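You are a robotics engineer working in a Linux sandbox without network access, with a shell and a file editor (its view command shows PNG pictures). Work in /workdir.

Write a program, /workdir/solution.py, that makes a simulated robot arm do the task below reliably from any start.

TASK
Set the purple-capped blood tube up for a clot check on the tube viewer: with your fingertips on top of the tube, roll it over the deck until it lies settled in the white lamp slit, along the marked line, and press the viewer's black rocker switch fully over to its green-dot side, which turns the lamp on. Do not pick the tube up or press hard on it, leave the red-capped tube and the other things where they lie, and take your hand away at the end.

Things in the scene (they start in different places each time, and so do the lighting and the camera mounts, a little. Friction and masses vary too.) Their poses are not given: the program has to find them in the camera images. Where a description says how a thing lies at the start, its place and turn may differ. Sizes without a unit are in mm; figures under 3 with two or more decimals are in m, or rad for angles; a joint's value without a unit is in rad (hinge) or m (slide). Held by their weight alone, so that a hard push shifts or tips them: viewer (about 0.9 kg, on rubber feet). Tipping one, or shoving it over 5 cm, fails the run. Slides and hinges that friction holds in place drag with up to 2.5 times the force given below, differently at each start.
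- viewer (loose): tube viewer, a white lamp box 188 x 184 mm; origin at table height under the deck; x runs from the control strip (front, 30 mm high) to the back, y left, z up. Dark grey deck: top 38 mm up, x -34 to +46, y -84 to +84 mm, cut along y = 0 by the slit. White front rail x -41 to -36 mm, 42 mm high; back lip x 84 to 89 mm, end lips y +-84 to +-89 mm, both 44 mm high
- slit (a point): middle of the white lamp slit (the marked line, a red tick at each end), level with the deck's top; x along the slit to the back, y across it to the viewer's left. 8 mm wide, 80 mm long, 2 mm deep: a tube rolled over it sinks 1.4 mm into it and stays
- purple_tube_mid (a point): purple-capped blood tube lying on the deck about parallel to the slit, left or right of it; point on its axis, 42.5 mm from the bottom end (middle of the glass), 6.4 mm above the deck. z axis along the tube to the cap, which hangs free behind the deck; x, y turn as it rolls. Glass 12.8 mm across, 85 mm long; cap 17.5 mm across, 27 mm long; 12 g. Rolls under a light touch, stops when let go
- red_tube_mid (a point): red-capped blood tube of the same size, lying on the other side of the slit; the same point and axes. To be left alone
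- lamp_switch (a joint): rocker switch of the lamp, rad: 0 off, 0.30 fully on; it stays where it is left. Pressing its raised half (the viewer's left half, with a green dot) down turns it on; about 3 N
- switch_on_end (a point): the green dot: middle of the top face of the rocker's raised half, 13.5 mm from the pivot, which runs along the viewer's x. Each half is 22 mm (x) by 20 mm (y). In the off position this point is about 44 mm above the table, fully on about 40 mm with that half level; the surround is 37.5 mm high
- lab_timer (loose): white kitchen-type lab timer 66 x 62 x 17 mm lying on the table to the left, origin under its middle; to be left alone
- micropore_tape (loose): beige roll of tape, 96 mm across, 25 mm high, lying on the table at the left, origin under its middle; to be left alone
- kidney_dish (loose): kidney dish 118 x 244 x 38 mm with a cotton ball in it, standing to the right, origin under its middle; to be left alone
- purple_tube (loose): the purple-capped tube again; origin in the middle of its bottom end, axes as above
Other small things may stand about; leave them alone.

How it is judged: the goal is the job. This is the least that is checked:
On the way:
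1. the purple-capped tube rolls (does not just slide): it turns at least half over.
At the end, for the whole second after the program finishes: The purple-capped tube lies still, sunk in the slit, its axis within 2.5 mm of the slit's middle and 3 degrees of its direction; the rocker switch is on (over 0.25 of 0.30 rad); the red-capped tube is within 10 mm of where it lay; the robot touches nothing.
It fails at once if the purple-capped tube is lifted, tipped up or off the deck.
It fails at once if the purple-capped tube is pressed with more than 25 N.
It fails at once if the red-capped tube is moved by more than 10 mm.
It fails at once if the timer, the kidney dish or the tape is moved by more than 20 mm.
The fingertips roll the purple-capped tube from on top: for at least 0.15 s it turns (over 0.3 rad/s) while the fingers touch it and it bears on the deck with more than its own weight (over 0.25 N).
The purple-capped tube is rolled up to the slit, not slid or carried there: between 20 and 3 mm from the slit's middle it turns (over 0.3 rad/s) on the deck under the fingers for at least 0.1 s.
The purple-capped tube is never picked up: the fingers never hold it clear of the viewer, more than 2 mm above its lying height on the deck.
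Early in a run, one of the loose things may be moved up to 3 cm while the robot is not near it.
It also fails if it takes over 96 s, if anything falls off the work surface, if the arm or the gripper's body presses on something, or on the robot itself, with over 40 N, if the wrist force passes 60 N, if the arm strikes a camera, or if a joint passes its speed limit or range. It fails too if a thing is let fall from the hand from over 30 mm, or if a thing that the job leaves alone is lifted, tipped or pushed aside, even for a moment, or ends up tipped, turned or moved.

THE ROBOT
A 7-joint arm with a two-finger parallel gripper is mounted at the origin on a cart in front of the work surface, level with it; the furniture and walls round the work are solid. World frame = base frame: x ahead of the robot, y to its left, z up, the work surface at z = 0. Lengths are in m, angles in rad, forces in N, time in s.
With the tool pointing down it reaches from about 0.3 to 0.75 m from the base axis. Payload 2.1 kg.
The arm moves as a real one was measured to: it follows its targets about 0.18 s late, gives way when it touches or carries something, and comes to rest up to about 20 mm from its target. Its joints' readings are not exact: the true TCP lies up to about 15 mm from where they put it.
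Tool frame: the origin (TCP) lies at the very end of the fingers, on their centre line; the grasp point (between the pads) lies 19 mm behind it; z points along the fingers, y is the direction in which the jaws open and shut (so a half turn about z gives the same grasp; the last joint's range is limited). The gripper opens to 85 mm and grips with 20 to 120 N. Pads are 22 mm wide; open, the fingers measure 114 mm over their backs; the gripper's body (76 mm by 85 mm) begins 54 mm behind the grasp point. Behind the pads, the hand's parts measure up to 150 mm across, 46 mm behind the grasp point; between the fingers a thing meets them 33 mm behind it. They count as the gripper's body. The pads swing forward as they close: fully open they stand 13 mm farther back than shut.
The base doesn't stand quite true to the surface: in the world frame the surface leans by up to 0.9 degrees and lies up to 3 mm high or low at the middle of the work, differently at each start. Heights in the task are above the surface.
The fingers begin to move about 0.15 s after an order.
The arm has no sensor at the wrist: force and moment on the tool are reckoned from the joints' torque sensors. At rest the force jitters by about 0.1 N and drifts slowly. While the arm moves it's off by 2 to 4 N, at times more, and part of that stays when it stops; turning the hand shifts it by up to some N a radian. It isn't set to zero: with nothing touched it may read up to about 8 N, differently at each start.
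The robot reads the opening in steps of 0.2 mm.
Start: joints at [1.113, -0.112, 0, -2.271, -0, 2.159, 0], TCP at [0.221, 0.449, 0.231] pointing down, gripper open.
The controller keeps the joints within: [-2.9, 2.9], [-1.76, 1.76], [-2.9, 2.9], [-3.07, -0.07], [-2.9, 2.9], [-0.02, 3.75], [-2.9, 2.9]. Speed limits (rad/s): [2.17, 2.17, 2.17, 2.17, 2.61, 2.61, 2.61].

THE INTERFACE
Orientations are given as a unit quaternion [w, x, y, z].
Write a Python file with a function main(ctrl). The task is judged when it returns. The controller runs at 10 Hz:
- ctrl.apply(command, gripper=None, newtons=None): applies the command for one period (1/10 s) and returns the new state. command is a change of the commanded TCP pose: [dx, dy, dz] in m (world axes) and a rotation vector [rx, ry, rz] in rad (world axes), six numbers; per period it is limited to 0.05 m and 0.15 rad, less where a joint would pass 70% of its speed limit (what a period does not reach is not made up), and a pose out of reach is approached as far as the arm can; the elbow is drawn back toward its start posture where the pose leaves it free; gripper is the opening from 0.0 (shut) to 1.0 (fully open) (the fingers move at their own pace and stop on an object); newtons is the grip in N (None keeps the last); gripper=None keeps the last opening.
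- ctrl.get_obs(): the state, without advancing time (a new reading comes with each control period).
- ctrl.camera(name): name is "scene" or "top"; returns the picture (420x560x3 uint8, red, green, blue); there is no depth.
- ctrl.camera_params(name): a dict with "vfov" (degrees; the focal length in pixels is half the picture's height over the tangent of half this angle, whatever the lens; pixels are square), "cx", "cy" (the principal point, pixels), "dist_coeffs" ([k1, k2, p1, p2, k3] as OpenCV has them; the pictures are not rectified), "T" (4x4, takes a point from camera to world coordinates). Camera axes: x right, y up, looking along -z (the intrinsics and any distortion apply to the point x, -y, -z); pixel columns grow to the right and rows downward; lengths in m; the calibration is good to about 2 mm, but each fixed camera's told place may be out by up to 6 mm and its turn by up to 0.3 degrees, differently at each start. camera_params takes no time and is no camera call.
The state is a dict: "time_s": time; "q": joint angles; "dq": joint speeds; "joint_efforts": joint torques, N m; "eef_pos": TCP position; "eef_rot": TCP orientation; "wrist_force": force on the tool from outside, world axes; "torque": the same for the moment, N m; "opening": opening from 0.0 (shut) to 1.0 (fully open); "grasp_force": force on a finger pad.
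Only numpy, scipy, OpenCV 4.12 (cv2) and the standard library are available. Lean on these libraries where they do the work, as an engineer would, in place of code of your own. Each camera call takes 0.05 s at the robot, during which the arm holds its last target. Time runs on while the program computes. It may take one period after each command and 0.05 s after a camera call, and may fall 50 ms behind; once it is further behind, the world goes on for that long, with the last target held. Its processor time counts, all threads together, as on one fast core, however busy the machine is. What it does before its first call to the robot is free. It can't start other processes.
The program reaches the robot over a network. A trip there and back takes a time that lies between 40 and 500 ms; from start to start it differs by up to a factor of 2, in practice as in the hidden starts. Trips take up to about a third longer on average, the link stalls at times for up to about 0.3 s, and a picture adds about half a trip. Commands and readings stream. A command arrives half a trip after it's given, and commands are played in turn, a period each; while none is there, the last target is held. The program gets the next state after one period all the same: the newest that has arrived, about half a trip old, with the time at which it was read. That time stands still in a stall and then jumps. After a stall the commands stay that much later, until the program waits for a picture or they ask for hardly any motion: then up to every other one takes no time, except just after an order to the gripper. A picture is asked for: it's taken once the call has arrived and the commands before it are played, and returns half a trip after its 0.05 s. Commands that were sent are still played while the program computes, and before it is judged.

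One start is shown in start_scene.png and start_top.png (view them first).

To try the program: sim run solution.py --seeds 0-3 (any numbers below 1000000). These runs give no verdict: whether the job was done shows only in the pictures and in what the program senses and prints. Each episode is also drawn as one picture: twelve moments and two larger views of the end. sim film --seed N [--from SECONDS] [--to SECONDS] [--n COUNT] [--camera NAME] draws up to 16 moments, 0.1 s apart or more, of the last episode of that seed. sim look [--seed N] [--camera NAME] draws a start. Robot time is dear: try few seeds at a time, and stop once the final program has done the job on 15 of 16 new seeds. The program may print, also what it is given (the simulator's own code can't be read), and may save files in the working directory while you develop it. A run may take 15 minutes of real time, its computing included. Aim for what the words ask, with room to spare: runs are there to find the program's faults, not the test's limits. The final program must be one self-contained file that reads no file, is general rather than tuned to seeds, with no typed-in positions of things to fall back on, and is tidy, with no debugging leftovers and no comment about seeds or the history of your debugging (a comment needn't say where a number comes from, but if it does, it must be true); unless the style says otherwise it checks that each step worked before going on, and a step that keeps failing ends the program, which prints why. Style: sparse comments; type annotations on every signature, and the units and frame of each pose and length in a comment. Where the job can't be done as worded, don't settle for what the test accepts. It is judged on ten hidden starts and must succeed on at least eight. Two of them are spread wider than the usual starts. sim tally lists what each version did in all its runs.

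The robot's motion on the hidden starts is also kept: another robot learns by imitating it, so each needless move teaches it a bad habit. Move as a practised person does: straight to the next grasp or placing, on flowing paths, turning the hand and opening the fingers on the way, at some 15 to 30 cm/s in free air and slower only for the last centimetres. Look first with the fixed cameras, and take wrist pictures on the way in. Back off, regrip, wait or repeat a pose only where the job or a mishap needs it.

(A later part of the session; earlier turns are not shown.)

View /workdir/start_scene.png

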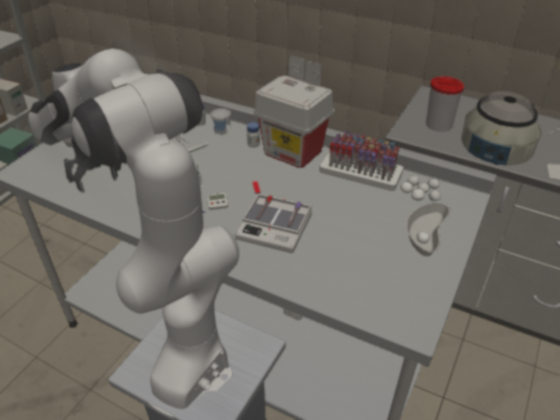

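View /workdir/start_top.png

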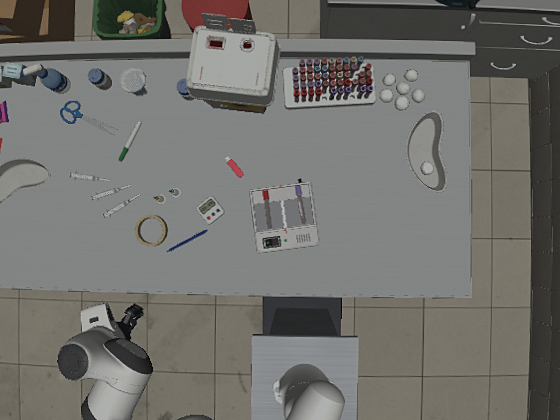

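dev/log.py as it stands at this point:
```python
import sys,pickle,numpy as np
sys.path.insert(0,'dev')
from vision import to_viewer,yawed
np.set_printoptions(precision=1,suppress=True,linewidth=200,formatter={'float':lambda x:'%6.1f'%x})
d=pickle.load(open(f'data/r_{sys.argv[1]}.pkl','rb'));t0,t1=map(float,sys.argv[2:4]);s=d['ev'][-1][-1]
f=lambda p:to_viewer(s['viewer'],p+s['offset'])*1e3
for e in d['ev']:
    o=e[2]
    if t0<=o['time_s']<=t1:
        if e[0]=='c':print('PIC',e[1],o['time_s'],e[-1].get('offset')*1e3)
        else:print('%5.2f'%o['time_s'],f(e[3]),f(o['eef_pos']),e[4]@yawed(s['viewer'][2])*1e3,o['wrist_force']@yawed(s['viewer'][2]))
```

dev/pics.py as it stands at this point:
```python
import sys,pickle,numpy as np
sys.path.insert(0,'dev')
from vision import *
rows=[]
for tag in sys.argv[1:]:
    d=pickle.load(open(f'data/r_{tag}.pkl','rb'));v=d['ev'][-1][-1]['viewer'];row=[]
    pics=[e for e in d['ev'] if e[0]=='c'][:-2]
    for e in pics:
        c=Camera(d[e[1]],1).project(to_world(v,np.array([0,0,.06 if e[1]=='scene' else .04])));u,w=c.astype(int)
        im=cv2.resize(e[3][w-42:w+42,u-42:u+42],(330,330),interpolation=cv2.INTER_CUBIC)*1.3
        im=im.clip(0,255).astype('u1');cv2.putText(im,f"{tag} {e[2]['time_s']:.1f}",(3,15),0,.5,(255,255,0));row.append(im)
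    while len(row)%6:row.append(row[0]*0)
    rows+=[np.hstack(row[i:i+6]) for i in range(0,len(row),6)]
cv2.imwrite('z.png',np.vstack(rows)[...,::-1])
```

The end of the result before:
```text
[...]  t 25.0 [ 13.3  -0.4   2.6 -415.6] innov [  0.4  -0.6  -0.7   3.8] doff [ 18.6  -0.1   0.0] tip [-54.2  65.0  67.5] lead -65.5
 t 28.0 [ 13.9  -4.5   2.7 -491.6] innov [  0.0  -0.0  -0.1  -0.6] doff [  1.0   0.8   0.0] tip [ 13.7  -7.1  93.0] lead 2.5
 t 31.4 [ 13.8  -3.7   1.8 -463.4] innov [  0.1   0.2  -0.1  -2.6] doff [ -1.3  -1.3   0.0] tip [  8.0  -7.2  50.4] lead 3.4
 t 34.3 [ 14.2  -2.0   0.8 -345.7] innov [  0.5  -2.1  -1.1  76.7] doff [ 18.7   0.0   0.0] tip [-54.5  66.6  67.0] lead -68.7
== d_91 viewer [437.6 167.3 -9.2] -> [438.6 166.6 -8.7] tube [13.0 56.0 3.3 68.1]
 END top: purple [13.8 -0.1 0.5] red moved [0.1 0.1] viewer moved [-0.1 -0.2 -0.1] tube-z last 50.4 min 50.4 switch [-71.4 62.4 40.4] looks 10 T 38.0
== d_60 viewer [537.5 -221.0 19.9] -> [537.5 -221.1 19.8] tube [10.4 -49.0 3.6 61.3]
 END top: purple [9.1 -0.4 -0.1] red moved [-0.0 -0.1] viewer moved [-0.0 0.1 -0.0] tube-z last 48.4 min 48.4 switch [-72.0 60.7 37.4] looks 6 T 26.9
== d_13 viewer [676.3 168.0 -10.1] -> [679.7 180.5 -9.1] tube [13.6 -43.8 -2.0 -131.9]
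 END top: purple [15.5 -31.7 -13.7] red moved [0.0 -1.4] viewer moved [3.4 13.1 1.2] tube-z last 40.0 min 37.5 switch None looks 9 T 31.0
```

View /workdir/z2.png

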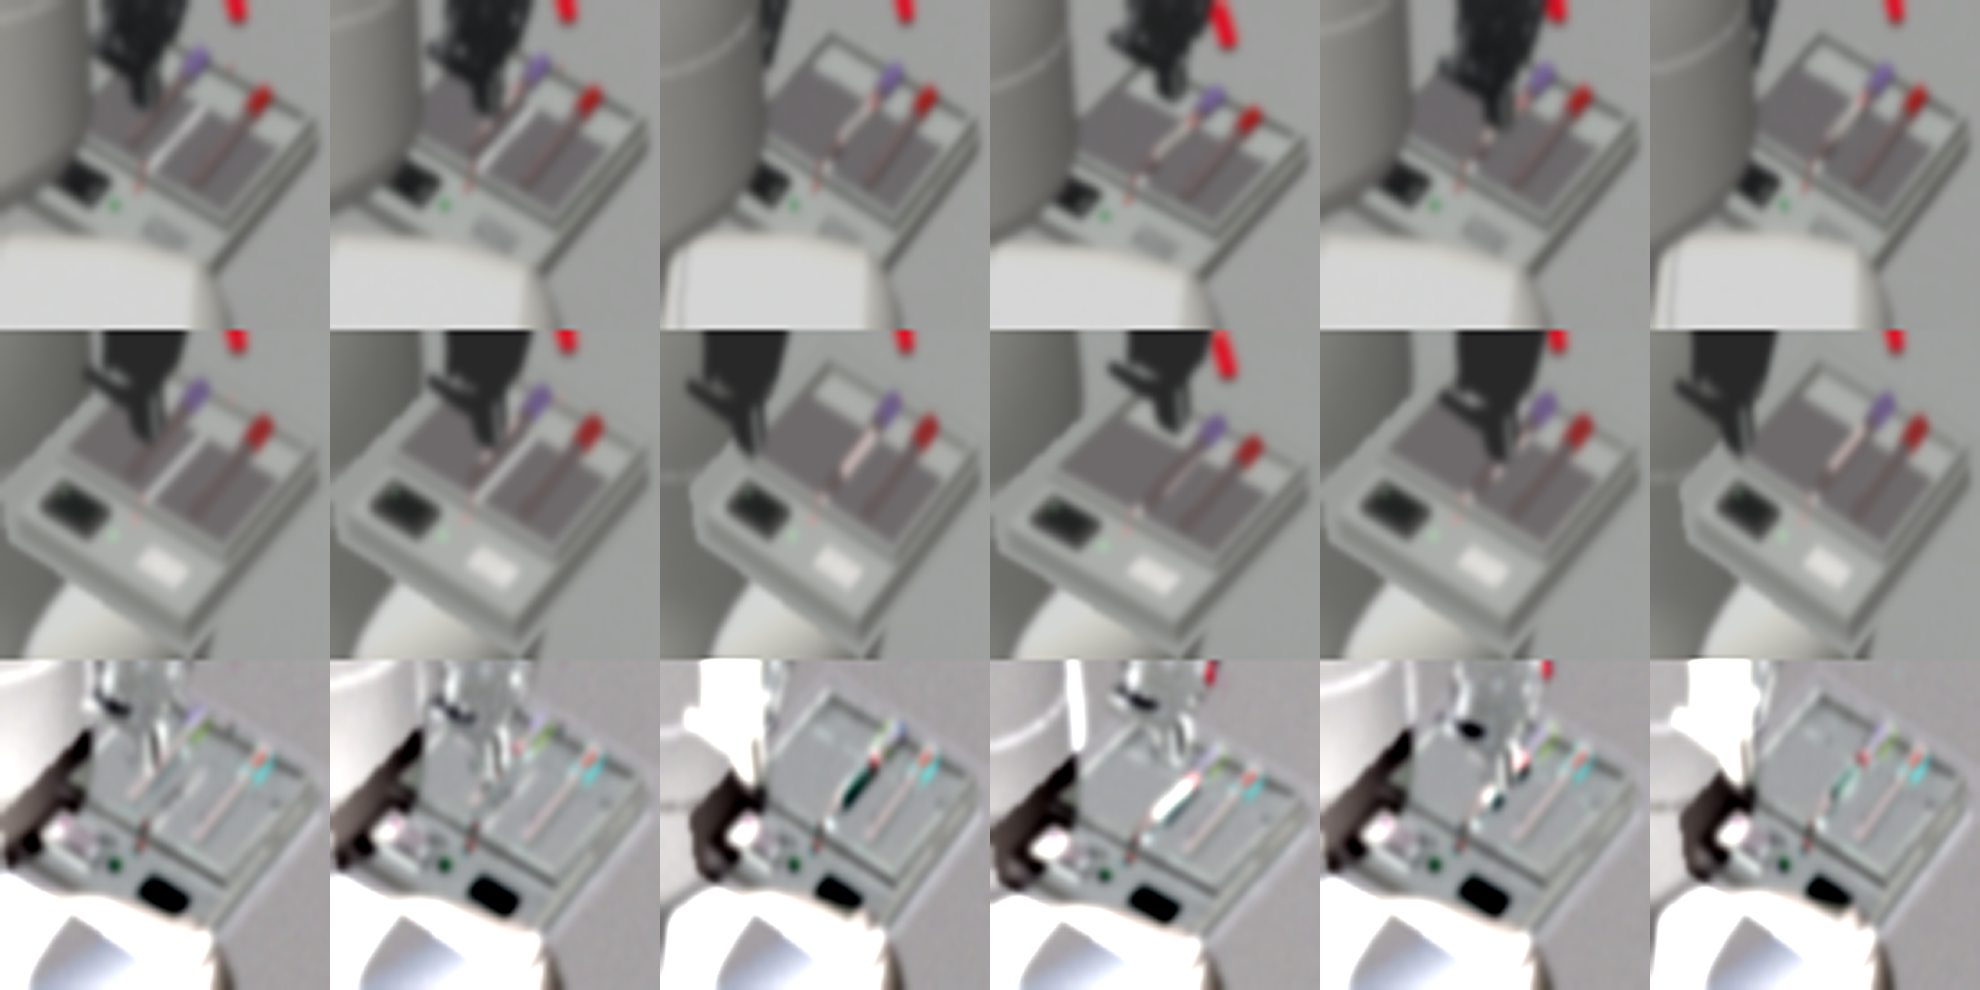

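```bash
cd /workdir; python3 dev/log.py d_13 4.5 21; python3 dev/log.py d_91 21 25; python3 dev/pics.py d_13
```

View /workdir/z.png

```text
 4.53 [   6.7  -51.2   82.8] [   2.9  -52.9   84.8] [   0.3    0.5   -0.4] [  -0.7    5.3    1.3]
 4.58 [   6.7  -51.2   82.8] [   5.3  -53.5   84.0] [   0.4    0.6   -0.4] [  -1.6    4.3    1.4]
PIC scene 5.225 [   0.0    0.0    0.0]
 5.47 [   6.7  -51.2   82.8] [   7.1  -49.9   84.0] [   0.3    0.5   -0.5] [  -1.8    4.0    1.7]
 5.59 [   7.1  -51.4   81.5] [   7.1  -49.7   84.0] [   0.3    0.5   -0.5] [  -1.5    3.8    1.8]
 5.67 [   8.0  -52.0   78.4] [   7.0  -49.6   84.0] [   0.3    0.4   -0.6] [  -1.2    3.7    1.7]
 5.78 [   9.3  -52.8   74.1] [   7.0  -49.7   84.0] [   0.3    0.3   -0.7] [  -1.3    3.9    1.8]
 5.88 [  10.6  -53.6   69.5] [   7.0  -49.7   83.9] [   0.3    0.2   -0.7] [  -1.3    4.1    2.0]
 5.98 [  11.8  -54.3   65.5] [   7.0  -49.9   83.3] [   0.2    0.2   -0.8] [  -2.8    5.0    1.9]
 6.08 [  12.6  -54.8   62.7] [   7.1  -50.4   81.6] [   0.2    0.1   -0.8] [  -1.7    4.4    1.8]
 6.18 [  12.8  -55.0   62.0] [   7.7  -51.3   78.6] [   0.2    0.1   -0.8] [  -2.0    5.7    2.5]
 6.30 [  12.8  -55.0   60.0] [   9.0  -52.7   73.5] [   0.2    0.0   -0.8] [  -0.5    4.1    2.7]
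 6.40 [  12.8  -55.0   58.0] [  10.2  -53.9   68.6] [   0.3    0.0   -0.8] [  -0.6    4.2    2.2]
 6.48 [  12.8  -55.0   56.0] [  11.1  -54.7   65.0] [   0.3    0.0   -0.8] [  -0.4    3.7    1.6]
 6.58 [  12.8  -55.0   54.0] [  11.9  -55.2   62.2] [   0.3    0.0   -0.8] [  -1.1    4.3    1.6]
 6.68 [  12.8  -55.0   52.0] [  12.2  -55.2   60.8] [   0.4    0.1   -0.8] [  -1.6    3.5    0.5]
 6.78 [  12.8  -55.0   50.0] [  12.2  -55.0   59.8] [   0.4    0.1   -0.8] [  -2.6    3.5    0.9]
 6.78 [  12.8  -55.0   48.0] [  12.2  -55.0   59.8] [   0.4    0.1   -0.8] [  -2.6    3.5    0.9]
 6.98 [  12.8  -55.0   46.0] [  12.4  -54.7   56.9] [   0.5    0.1   -0.8] [  -1.2    3.5    2.6]
 7.03 [  12.8  -55.0   44.0] [  12.4  -54.8   55.8] [   0.5    0.1   -0.8] [  -0.1    3.4    2.8]
 7.13 [  12.8  -55.0   42.0] [  12.5  -54.8   53.7] [   0.5    0.0   -0.7] [   0.7    3.9    1.8]
 7.28 [  12.8  -55.0   40.0] [  12.6  -54.9   50.4] [   0.5    0.0   -0.7] [  -1.8    3.5    8.3]
 7.38 [  12.8  -55.0   38.0] [  12.8  -54.4   50.5] [   0.5    0.0   -0.7] [  -1.9    3.6    6.0]
PIC scene 7.9917 [  -0.4    5.5   -9.7]
 8.09 [  12.8  -55.0   36.0] [  13.0  -52.8   50.2] [   0.5   -0.1   -0.7] [  -3.5    3.6   10.1]
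 8.23 [  12.8  -54.3   36.4] [  13.0  -52.7   50.2] [   0.5   -0.2   -0.7] [  -3.5    3.7   10.1]
 8.32 [  12.9  -52.5   37.3] [  13.0  -52.7   50.2] [   0.5   -0.3   -0.7] [  -3.2    3.7   10.1]
 8.40 [  13.0  -50.3   38.5] [  13.0  -52.6   50.2] [   0.5   -0.4   -0.7] [  -3.4    3.8   10.0]
 8.50 [  13.1  -48.1   39.6] [  13.0  -52.6   50.2] [   0.5   -0.4   -0.7] [  -3.3    3.8    9.9]
 8.64 [  13.2  -46.7   40.3] [  12.9  -52.5   50.2] [   0.5   -0.4   -0.7] [  -2.3    3.5   10.3]
 8.73 [  13.2  -46.4   40.5] [  12.9  -52.1   50.3] [   0.5   -0.4   -0.7] [  -1.0    2.7    9.1]
 8.81 [  13.2  -46.4   42.3] [  12.9  -51.3   50.3] [   0.5   -0.4   -0.7] [  -1.4    2.7    8.0]
 8.88 [  13.2  -46.4   46.6] [  13.0  -50.3   50.3] [   0.5   -0.4   -0.7] [  -1.8    3.4    7.2]
 9.01 [  13.2  -46.4   51.8] [  13.2  -48.1   50.4] [   0.5   -0.4   -0.7] [   0.8    3.5    6.8]
 9.09 [  13.1  -46.6   56.3] [  13.3  -46.9   50.4] [   0.5   -0.4   -0.7] [  -1.1    4.3    6.4]
 9.18 [  12.5  -48.3   58.5] [  13.3  -46.2   50.5] [   0.5   -0.4   -0.7] [  -1.1    3.5    5.5]
 9.33 [  11.5  -51.3   58.5] [  13.5  -45.8   50.8] [   0.5   -0.4   -0.7] [  -1.5    2.9    1.3]
 9.43 [  10.3  -54.7   58.5] [  13.7  -45.7   51.2] [   0.4   -0.4   -0.7] [  -1.3    2.8   -0.5]
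 9.54 [   9.3  -57.8   58.5] [  13.8  -45.9   53.0] [   0.4   -0.4   -0.7] [  -0.5    2.6    0.2]
 9.64 [   8.6  -59.8   57.9] [  14.2  -46.7   56.2] [   0.4   -0.5   -0.7] [  -0.3    4.1    1.6]
 9.71 [   8.4  -60.2   55.9] [  14.1  -48.0   57.9] [   0.3   -0.5   -0.7] [   0.1    4.2    1.6]
 9.78 [   8.4  -60.2   53.1] [  13.6  -50.1   59.0] [   0.3   -0.4   -0.8] [  -1.0    4.2    2.1]
 9.85 [   8.4  -60.2   49.8] [  12.6  -53.0   59.5] [   0.2   -0.4   -0.8] [  -0.7    5.1    2.2]
 9.98 [   8.4  -60.2   46.5] [  11.2  -57.9   59.3] [   0.1   -0.4   -0.8] [  -0.9    3.1    2.7]
10.07 [   8.4  -60.2   43.6] [  10.5  -60.0   58.5] [   0.0   -0.3   -0.8] [  -1.7    4.9    1.0]
10.17 [   8.4  -60.2   41.4] [   9.9  -61.1   56.6] [  -0.1   -0.3   -0.8] [  -1.9    4.5    1.2]
10.32 [   8.4  -60.2   40.5] [   8.5  -61.1   53.0] [  -0.1   -0.3   -0.8] [  -1.4    5.3    0.7]
PIC scene 10.875 [  -0.9    4.8   -9.7]
10.96 [   8.4  -60.2   40.5] [   3.2  -62.9   41.3] [   0.0   -0.1   -0.8] [   0.3    5.3    1.1]
11.14 [   8.4  -60.2   41.5] [   3.2  -62.8   41.3] [   0.1   -0.0   -0.8] [  -0.0    5.3    1.0]
11.20 [   8.4  -60.2   44.4] [   3.2  -62.8   41.3] [   0.3    0.1   -0.8] [  -0.0    5.0    0.9]
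11.37 [   8.4  -60.2   48.7] [   3.2  -62.8   41.3] [   0.4    0.2   -0.8] [  -0.2    5.3    1.3]
11.43 [   8.4  -60.2   54.2] [   3.2  -62.8   41.3] [   0.5    0.3   -0.8] [  -0.1    4.8    1.0]
11.50 [   8.4  -60.2   60.3] [   3.2  -62.7   41.3] [   0.7    0.4   -0.8] [  -1.0    4.9    1.0]
11.62 [   8.4  -60.2   66.8] [   4.2  -61.9   42.3] [   0.8    0.5   -0.8] [  -1.2    3.9    0.8]
11.72 [   8.4  -60.2   73.3] [   6.9  -60.6   45.0] [   0.9    0.6   -0.8] [  -2.0    3.7    0.8]
11.82 [   8.4  -60.2   79.4] [   9.1  -59.5   49.1] [   1.0    0.6   -0.8] [  -0.5    2.4    0.9]
11.94 [   8.4  -60.2   84.7] [   9.8  -58.9   56.4] [   1.0    0.6   -0.8] [  -0.3    4.3    0.7]
12.05 [   8.3  -59.7   88.9] [  10.1  -58.6   64.5] [   0.9    0.5   -0.8] [  -0.7    3.0   -0.5]
12.15 [   7.9  -58.7   91.6] [  10.2  -58.4   71.9] [   0.8    0.4   -0.8] [  -2.2    3.9    1.6]
12.25 [   7.4  -57.5   92.5] [  10.2  -58.2   78.6] [   0.8    0.3   -0.8] [  -1.3    5.2    0.9]
12.36 [   6.9  -56.2   92.5] [  10.2  -58.1   84.5] [   0.7    0.2   -0.9] [  -1.1    4.7    1.7]
12.42 [   6.5  -55.2   92.5] [  10.2  -58.1   86.5] [   0.6    0.1   -0.9] [  -1.4    4.1    1.5]
12.52 [   6.3  -54.8   92.5] [   9.8  -58.0   88.8] [   0.5    0.0   -0.9] [  -0.9    4.4    0.0]
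PIC scene 13.2167 [   1.4    5.7   -9.7]
13.44 [   6.3  -54.8   92.5] [   6.5  -54.3   92.8] [   0.5   -0.0   -0.9] [  -1.2    3.0    3.1]
13.51 [   6.4  -54.8   91.1] [   6.5  -54.3   92.8] [   0.5   -0.0   -0.9] [  -1.1    2.9    3.1]
13.51 [   6.5  -54.8   87.6] [   6.5  -54.3   92.8] [   0.5   -0.1   -0.9] [  -1.1    2.9    3.1]
13.75 [   6.7  -54.8   82.8] [   6.5  -54.3   92.8] [   0.4   -0.1   -0.9] [  -1.3    3.1    3.2]
13.85 [   6.9  -54.8   77.5] [   6.5  -54.3   92.8] [   0.4   -0.1   -0.9] [  -1.1    3.3    3.1]
13.94 [   7.1  -54.7   72.4] [   6.5  -54.3   92.8] [   0.4   -0.1   -0.9] [  -1.4    3.0    3.1]
14.04 [   7.2  -54.7   68.5] [   6.5  -54.3   92.7] [   0.4   -0.2   -1.0] [  -1.1    3.1    3.0]
14.17 [   7.3  -54.7   66.6] [   6.1  -54.5   91.8] [   0.4   -0.2   -1.0] [  -0.5    3.4    2.6]
14.23 [   7.3  -54.7   66.5] [   6.1  -54.5   90.4] [   0.4   -0.2   -1.0] [  -1.3    3.1    2.0]
14.36 [   7.3  -54.7   64.5] [   6.1  -54.6   85.2] [   0.4   -0.2   -1.1] [  -0.7    5.1    1.3]
14.46 [   7.3  -54.7   62.5] [   6.3  -54.7   79.5] [   0.5   -0.2   -1.3] [   0.3    4.2    0.8]
14.55 [   7.3  -54.7   60.5] [   6.4  -54.8   74.1] [   0.5   -0.2   -1.4] [   1.1    4.1    0.0]
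14.62 [   7.3  -54.7   58.5] [   6.5  -54.9   70.2] [   0.5   -0.2   -1.4] [  -0.6    4.0    0.8]
14.72 [   7.3  -54.7   56.5] [   6.5  -54.9   66.3] [   0.6   -0.2   -1.5] [  -1.1    2.3    1.9]
14.84 [   7.3  -54.7   54.5] [   6.6  -55.0   63.8] [   0.6   -0.2   -1.5] [  -1.8    2.6    3.1]
14.93 [   7.3  -54.7   52.5] [   6.7  -55.0   62.6] [   0.6   -0.2   -1.5] [  -1.8    4.3    1.5]
15.05 [   7.3  -54.7   50.5] [   6.9  -55.0   60.8] [   0.7   -0.2   -1.5] [  -2.4    4.8    2.4]
15.16 [   7.3  -54.7   48.5] [   7.0  -55.0   58.9] [   0.7   -0.2   -1.5] [  -1.8    5.1    2.1]
15.26 [   7.3  -54.7   46.5] [   7.0  -55.0   56.8] [   0.7   -0.1   -1.5] [  -0.6    5.9    1.6]
15.35 [   7.3  -54.7   44.5] [   7.1  -55.0   54.7] [   0.7   -0.1   -1.5] [  -1.4    3.9    1.8]
15.46 [   7.3  -54.7   42.5] [   7.1  -55.0   52.4] [   0.7   -0.1   -1.5] [  -0.9    3.9    2.3]
15.56 [   7.3  -54.7   40.5] [   7.2  -55.1   50.3] [   0.7   -0.1   -1.5] [  -1.8    2.7    1.1]
15.63 [   7.3  -54.7   38.5] [   7.2  -55.1   49.0] [   0.8   -0.1   -1.5] [  -1.9    2.4    4.1]
15.72 [   7.3  -54.7   36.5] [   7.5  -55.4   48.8] [   0.8   -0.1   -1.5] [  -1.4    3.7    2.3]
15.82 [   7.3  -54.7   34.5] [   7.6  -55.6   47.9] [   0.7   -0.0   -1.5] [  -0.1    3.8    1.8]
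15.91 [   7.3  -54.7   32.5] [   7.6  -55.5   45.7] [   0.7    0.0   -1.6] [  -1.9    4.9    2.5]
15.98 [   7.3  -54.7   30.5] [   7.4  -55.4   43.4] [   0.7    0.0   -1.7] [  -2.1    3.6    1.3]
16.08 [   7.3  -54.7   28.5] [   7.2  -55.2   40.3] [   0.7    0.1   -1.7] [  -0.9    2.6    1.2]
16.24 [   7.3  -54.7   26.5] [   7.3  -55.0   37.8] [   0.7    0.1   -1.7] [  -2.1    3.3    5.2]
PIC scene 16.9083 [ -14.5   -1.9    3.0]
16.99 [   7.3  -54.7   24.5] [   7.3  -55.1   37.6] [   0.7    0.1   -1.7] [  -2.9    3.3    9.4]
17.07 [   7.3  -54.1   24.6] [   7.3  -55.0   37.6] [   0.7    0.1   -1.7] [  -2.9    3.3    9.2]
17.10 [   7.4  -52.3   24.8] [   7.3  -55.0   37.6] [   0.7    0.2   -1.7] [  -3.1    3.1    9.1]
17.20 [   7.6  -49.7   25.1] [   7.3  -55.1   37.6] [   0.7    0.2   -1.7] [  -2.9    3.1    9.5]
17.38 [   7.7  -46.4   25.4] [   7.3  -55.0   37.5] [   0.7    0.2   -1.7] [  -3.1    3.2    9.7]
17.48 [   7.9  -42.8   25.9] [   7.3  -55.0   37.5] [   0.7    0.2   -1.7] [  -2.9    3.0   10.4]
17.61 [   8.1  -39.0   26.3] [   7.2  -54.9   37.5] [   0.7    0.2   -1.7] [  -1.5    1.6    9.3]
17.65 [   8.3  -35.2   26.7] [   7.2  -54.9   37.5] [   0.7    0.2   -1.7] [  -1.1    1.3    9.2]
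17.78 [   8.5  -31.8   27.1] [   7.2  -54.8   37.6] [   0.7    0.3   -1.7] [  -1.2   -0.4    8.6]
17.88 [   8.6  -29.0   27.4] [   7.2  -54.7   37.6] [   0.7    0.4   -1.7] [  -2.6   -0.9    9.2]
18.01 [   8.7  -27.0   27.7] [   7.3  -54.6   37.7] [   0.8    0.5   -1.7] [  -3.1   -3.5    9.7]
18.06 [   8.8  -26.1   27.8] [   7.3  -54.4   37.7] [   0.8    0.7   -1.7] [  -2.8   -2.7   10.0]
18.21 [   8.8  -26.0   27.8] [   8.0  -50.7   37.7] [   0.9    0.9   -1.7] [  -2.3   -3.2    8.1]
18.31 [   8.8  -26.0   29.6] [   8.5  -46.8   37.7] [   1.0    1.0   -1.7] [  -2.1   -1.2    7.6]
18.40 [   8.8  -26.0   33.9] [   8.9  -43.5   37.8] [   1.1    1.2   -1.7] [  -2.7   -1.8    7.5]
18.48 [   8.8  -26.0   39.1] [   9.1  -41.6   37.8] [   1.1    1.4   -1.7] [  -1.4   -3.1    7.6]
18.57 [   8.9  -26.1   43.6] [   9.3  -40.1   37.8] [   1.2    1.5   -1.7] [  -2.1   -2.5    7.6]
18.68 [  10.5  -27.3   45.8] [   9.5  -39.6   37.9] [   1.2    1.7   -1.7] [  -1.6   -1.7    6.5]
18.81 [  13.2  -29.4   45.8] [   9.5  -36.6   38.1] [   1.3    1.8   -1.7] [  -0.8    2.4    2.0]
18.91 [  16.3  -31.7   45.8] [   8.9  -31.1   39.0] [   1.3    2.0   -1.7] [  -0.4    4.2    0.2]
19.01 [  19.2  -33.9   45.8] [   9.5  -26.9   41.0] [   1.3    2.1   -1.7] [  -0.6    3.0    0.3]
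19.10 [  21.0  -35.3   45.1] [  11.0  -25.7   43.3] [   1.3    2.2   -1.7] [  -0.4    2.7    0.2]
19.14 [  21.4  -35.6   43.2] [  11.6  -25.7   44.1] [   1.2    2.2   -1.7] [  -1.0    3.5    0.4]
19.24 [  21.4  -35.6   40.4] [  13.1  -26.7   45.6] [   1.1    2.1   -1.6] [  -1.8    3.8    0.8]
19.39 [  21.4  -35.6   37.1] [  16.7  -30.1   46.5] [   1.0    2.0   -1.6] [  -2.2    4.9    0.4]
19.52 [  21.4  -35.6   33.8] [  20.2  -33.3   46.1] [   1.0    2.0   -1.7] [  -0.4    4.6    2.0]
19.59 [  21.4  -35.6   30.8] [  22.1  -34.6   45.3] [   0.9    1.9   -1.7] [  -1.8    4.7    1.6]
19.69 [  21.4  -35.6   28.7] [  22.8  -35.5   43.4] [   0.9    1.9   -1.7] [  -0.7    4.6    1.0]
19.79 [  21.4  -35.6   27.8] [  22.4  -35.8   40.7] [   0.8    1.9   -1.7] [  -0.9    3.1    2.6]
PIC scene 20.45 [ -15.0   -2.5    3.0]
20.63 [  21.4  -35.6   27.8] [  22.2  -35.8   37.8] [   0.8    1.9   -1.7] [  -1.0    3.4    8.0]
20.74 [  21.4  -35.6   28.8] [  22.2  -35.8   37.8] [   0.7    1.9   -1.7] [  -0.8    3.3    8.0]
20.85 [  21.4  -35.6   31.7] [  22.2  -35.8   37.8] [   0.7    1.9   -1.7] [  -0.9    3.3    8.0]
20.93 [  21.4  -35.6   36.0] [  22.2  -35.8   37.8] [   0.6    1.9   -1.7] [  -1.0    3.5    8.0]
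20.98 [  21.4  -35.6   41.5] [  22.2  -35.8   37.8] [   0.6    1.9   -1.7] [  -0.7    3.3    7.8]
PIC scene 21.6 [ -14.6    1.1   -4.4]
21.73 [   9.1   15.2   42.4] [   8.3   15.7   52.4] [   0.2    0.2   -2.4] [  -1.6    1.0    8.4]
21.83 [   9.1   14.5   42.4] [   8.3   15.7   52.4] [   0.3    0.2   -2.4] [  -1.7    1.0    8.2]
21.93 [   9.1   12.7   42.4] [   8.3   15.7   52.4] [   0.3    0.2   -2.4] [  -1.5    1.0    8.3]
22.02 [   9.0   10.1   42.4] [   8.3   15.7   52.4] [   0.3    0.1   -2.4] [  -1.4    1.1    8.2]
22.10 [   9.0    7.0   42.4] [   8.3   15.7   52.4] [   0.4    0.1   -2.4] [  -1.4    1.0    8.1]
22.22 [   9.0    3.7   42.4] [   8.3   15.7   52.3] [   0.4    0.1   -2.4] [  -0.9    1.1    8.9]
22.32 [   8.9    0.4   42.4] [   8.3   15.3   52.4] [   0.4    0.0   -2.4] [  -0.5    2.0    8.0]
22.41 [   8.9   -2.4   42.4] [   8.3   13.5   52.4] [   0.5    0.0   -2.4] [  -0.4    0.7    7.5]
22.48 [   8.9   -4.5   42.4] [   8.4   11.0   52.4] [   0.5    0.0   -2.4] [  -0.9    1.8    6.4]
22.58 [   8.9   -5.6   42.4] [   8.6    7.1   52.4] [   0.6    0.0   -2.4] [   0.4    0.6    6.9]
22.72 [   8.9   -5.7   42.4] [   8.7    2.1   52.4] [   0.6    0.0   -2.4] [   0.1    1.6    6.4]
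22.83 [   8.9   -5.7   42.4] [   8.8   -1.7   52.2] [   0.6    0.1   -2.4] [  -1.2    0.1    6.0]
22.93 [   8.9   -5.7   42.4] [   8.7   -4.7   51.9] [   0.6    0.1   -2.4] [   1.2    0.2    5.1]
23.03 [   8.9   -5.7   42.8] [   8.2   -7.4   50.9] [   0.6    0.0   -2.4] [   1.3    2.5    1.6]
23.13 [   8.9   -5.7   45.8] [   8.3   -7.7   50.7] [   0.6    0.1   -2.4] [   0.0    2.7    4.7]
23.22 [   8.9   -5.7   50.7] [   8.3   -7.6   50.8] [   0.7    0.2   -2.4] [   0.1    2.7    4.5]
23.28 [   8.9   -5.7   56.4] [   8.3   -7.7   50.8] [   0.7    0.3   -2.4] [   0.1    2.9    4.5]
23.33 [   8.9   -5.7   61.6] [   8.3   -7.7   50.8] [   0.7    0.4   -2.4] [  -0.3    2.9    4.4]
23.54 [   7.5   -4.6   65.3] [   8.4   -7.6   50.9] [   0.8    0.5   -2.4] [   0.2    2.5    2.9]
23.63 [   1.3    0.2   66.5] [   8.5   -7.6   51.1] [   0.8    0.6   -2.4] [   0.7    2.4    0.9]
23.73 [  -8.5    7.9   66.6] [   8.9   -7.4   51.9] [   0.8    0.7   -2.4] [  -1.0    1.3   -0.4]
23.82 [ -20.8   17.5   66.8] [   9.3   -7.1   54.5] [   0.8    0.8   -2.4] [  -0.4    1.9   -0.5]
23.85 [ -34.2   27.9   67.0] [   9.3   -7.1   55.5] [   0.8    0.9   -2.4] [   1.1    2.0   -0.4]
23.95 [ -47.2   38.0   67.2] [   9.3   -6.9   60.3] [   0.8    0.9   -2.4] [   0.3    0.1   -0.5]
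24.10 [ -58.7   47.0   67.4] [   6.6   -1.3   66.7] [   0.7    1.0   -2.3] [   1.5    0.5    0.5]
24.18 [ -67.3   53.7   67.5] [   1.4    4.3   67.8] [   0.7    1.0   -2.3] [   0.0    0.1    0.3]
24.28 [ -71.6   57.0   67.6] [ -10.9   14.7   67.7] [   0.7    1.0   -2.3] [   0.9   -1.2    0.1]
PIC scene 24.9667 [ -14.6    1.2   -4.4]
```

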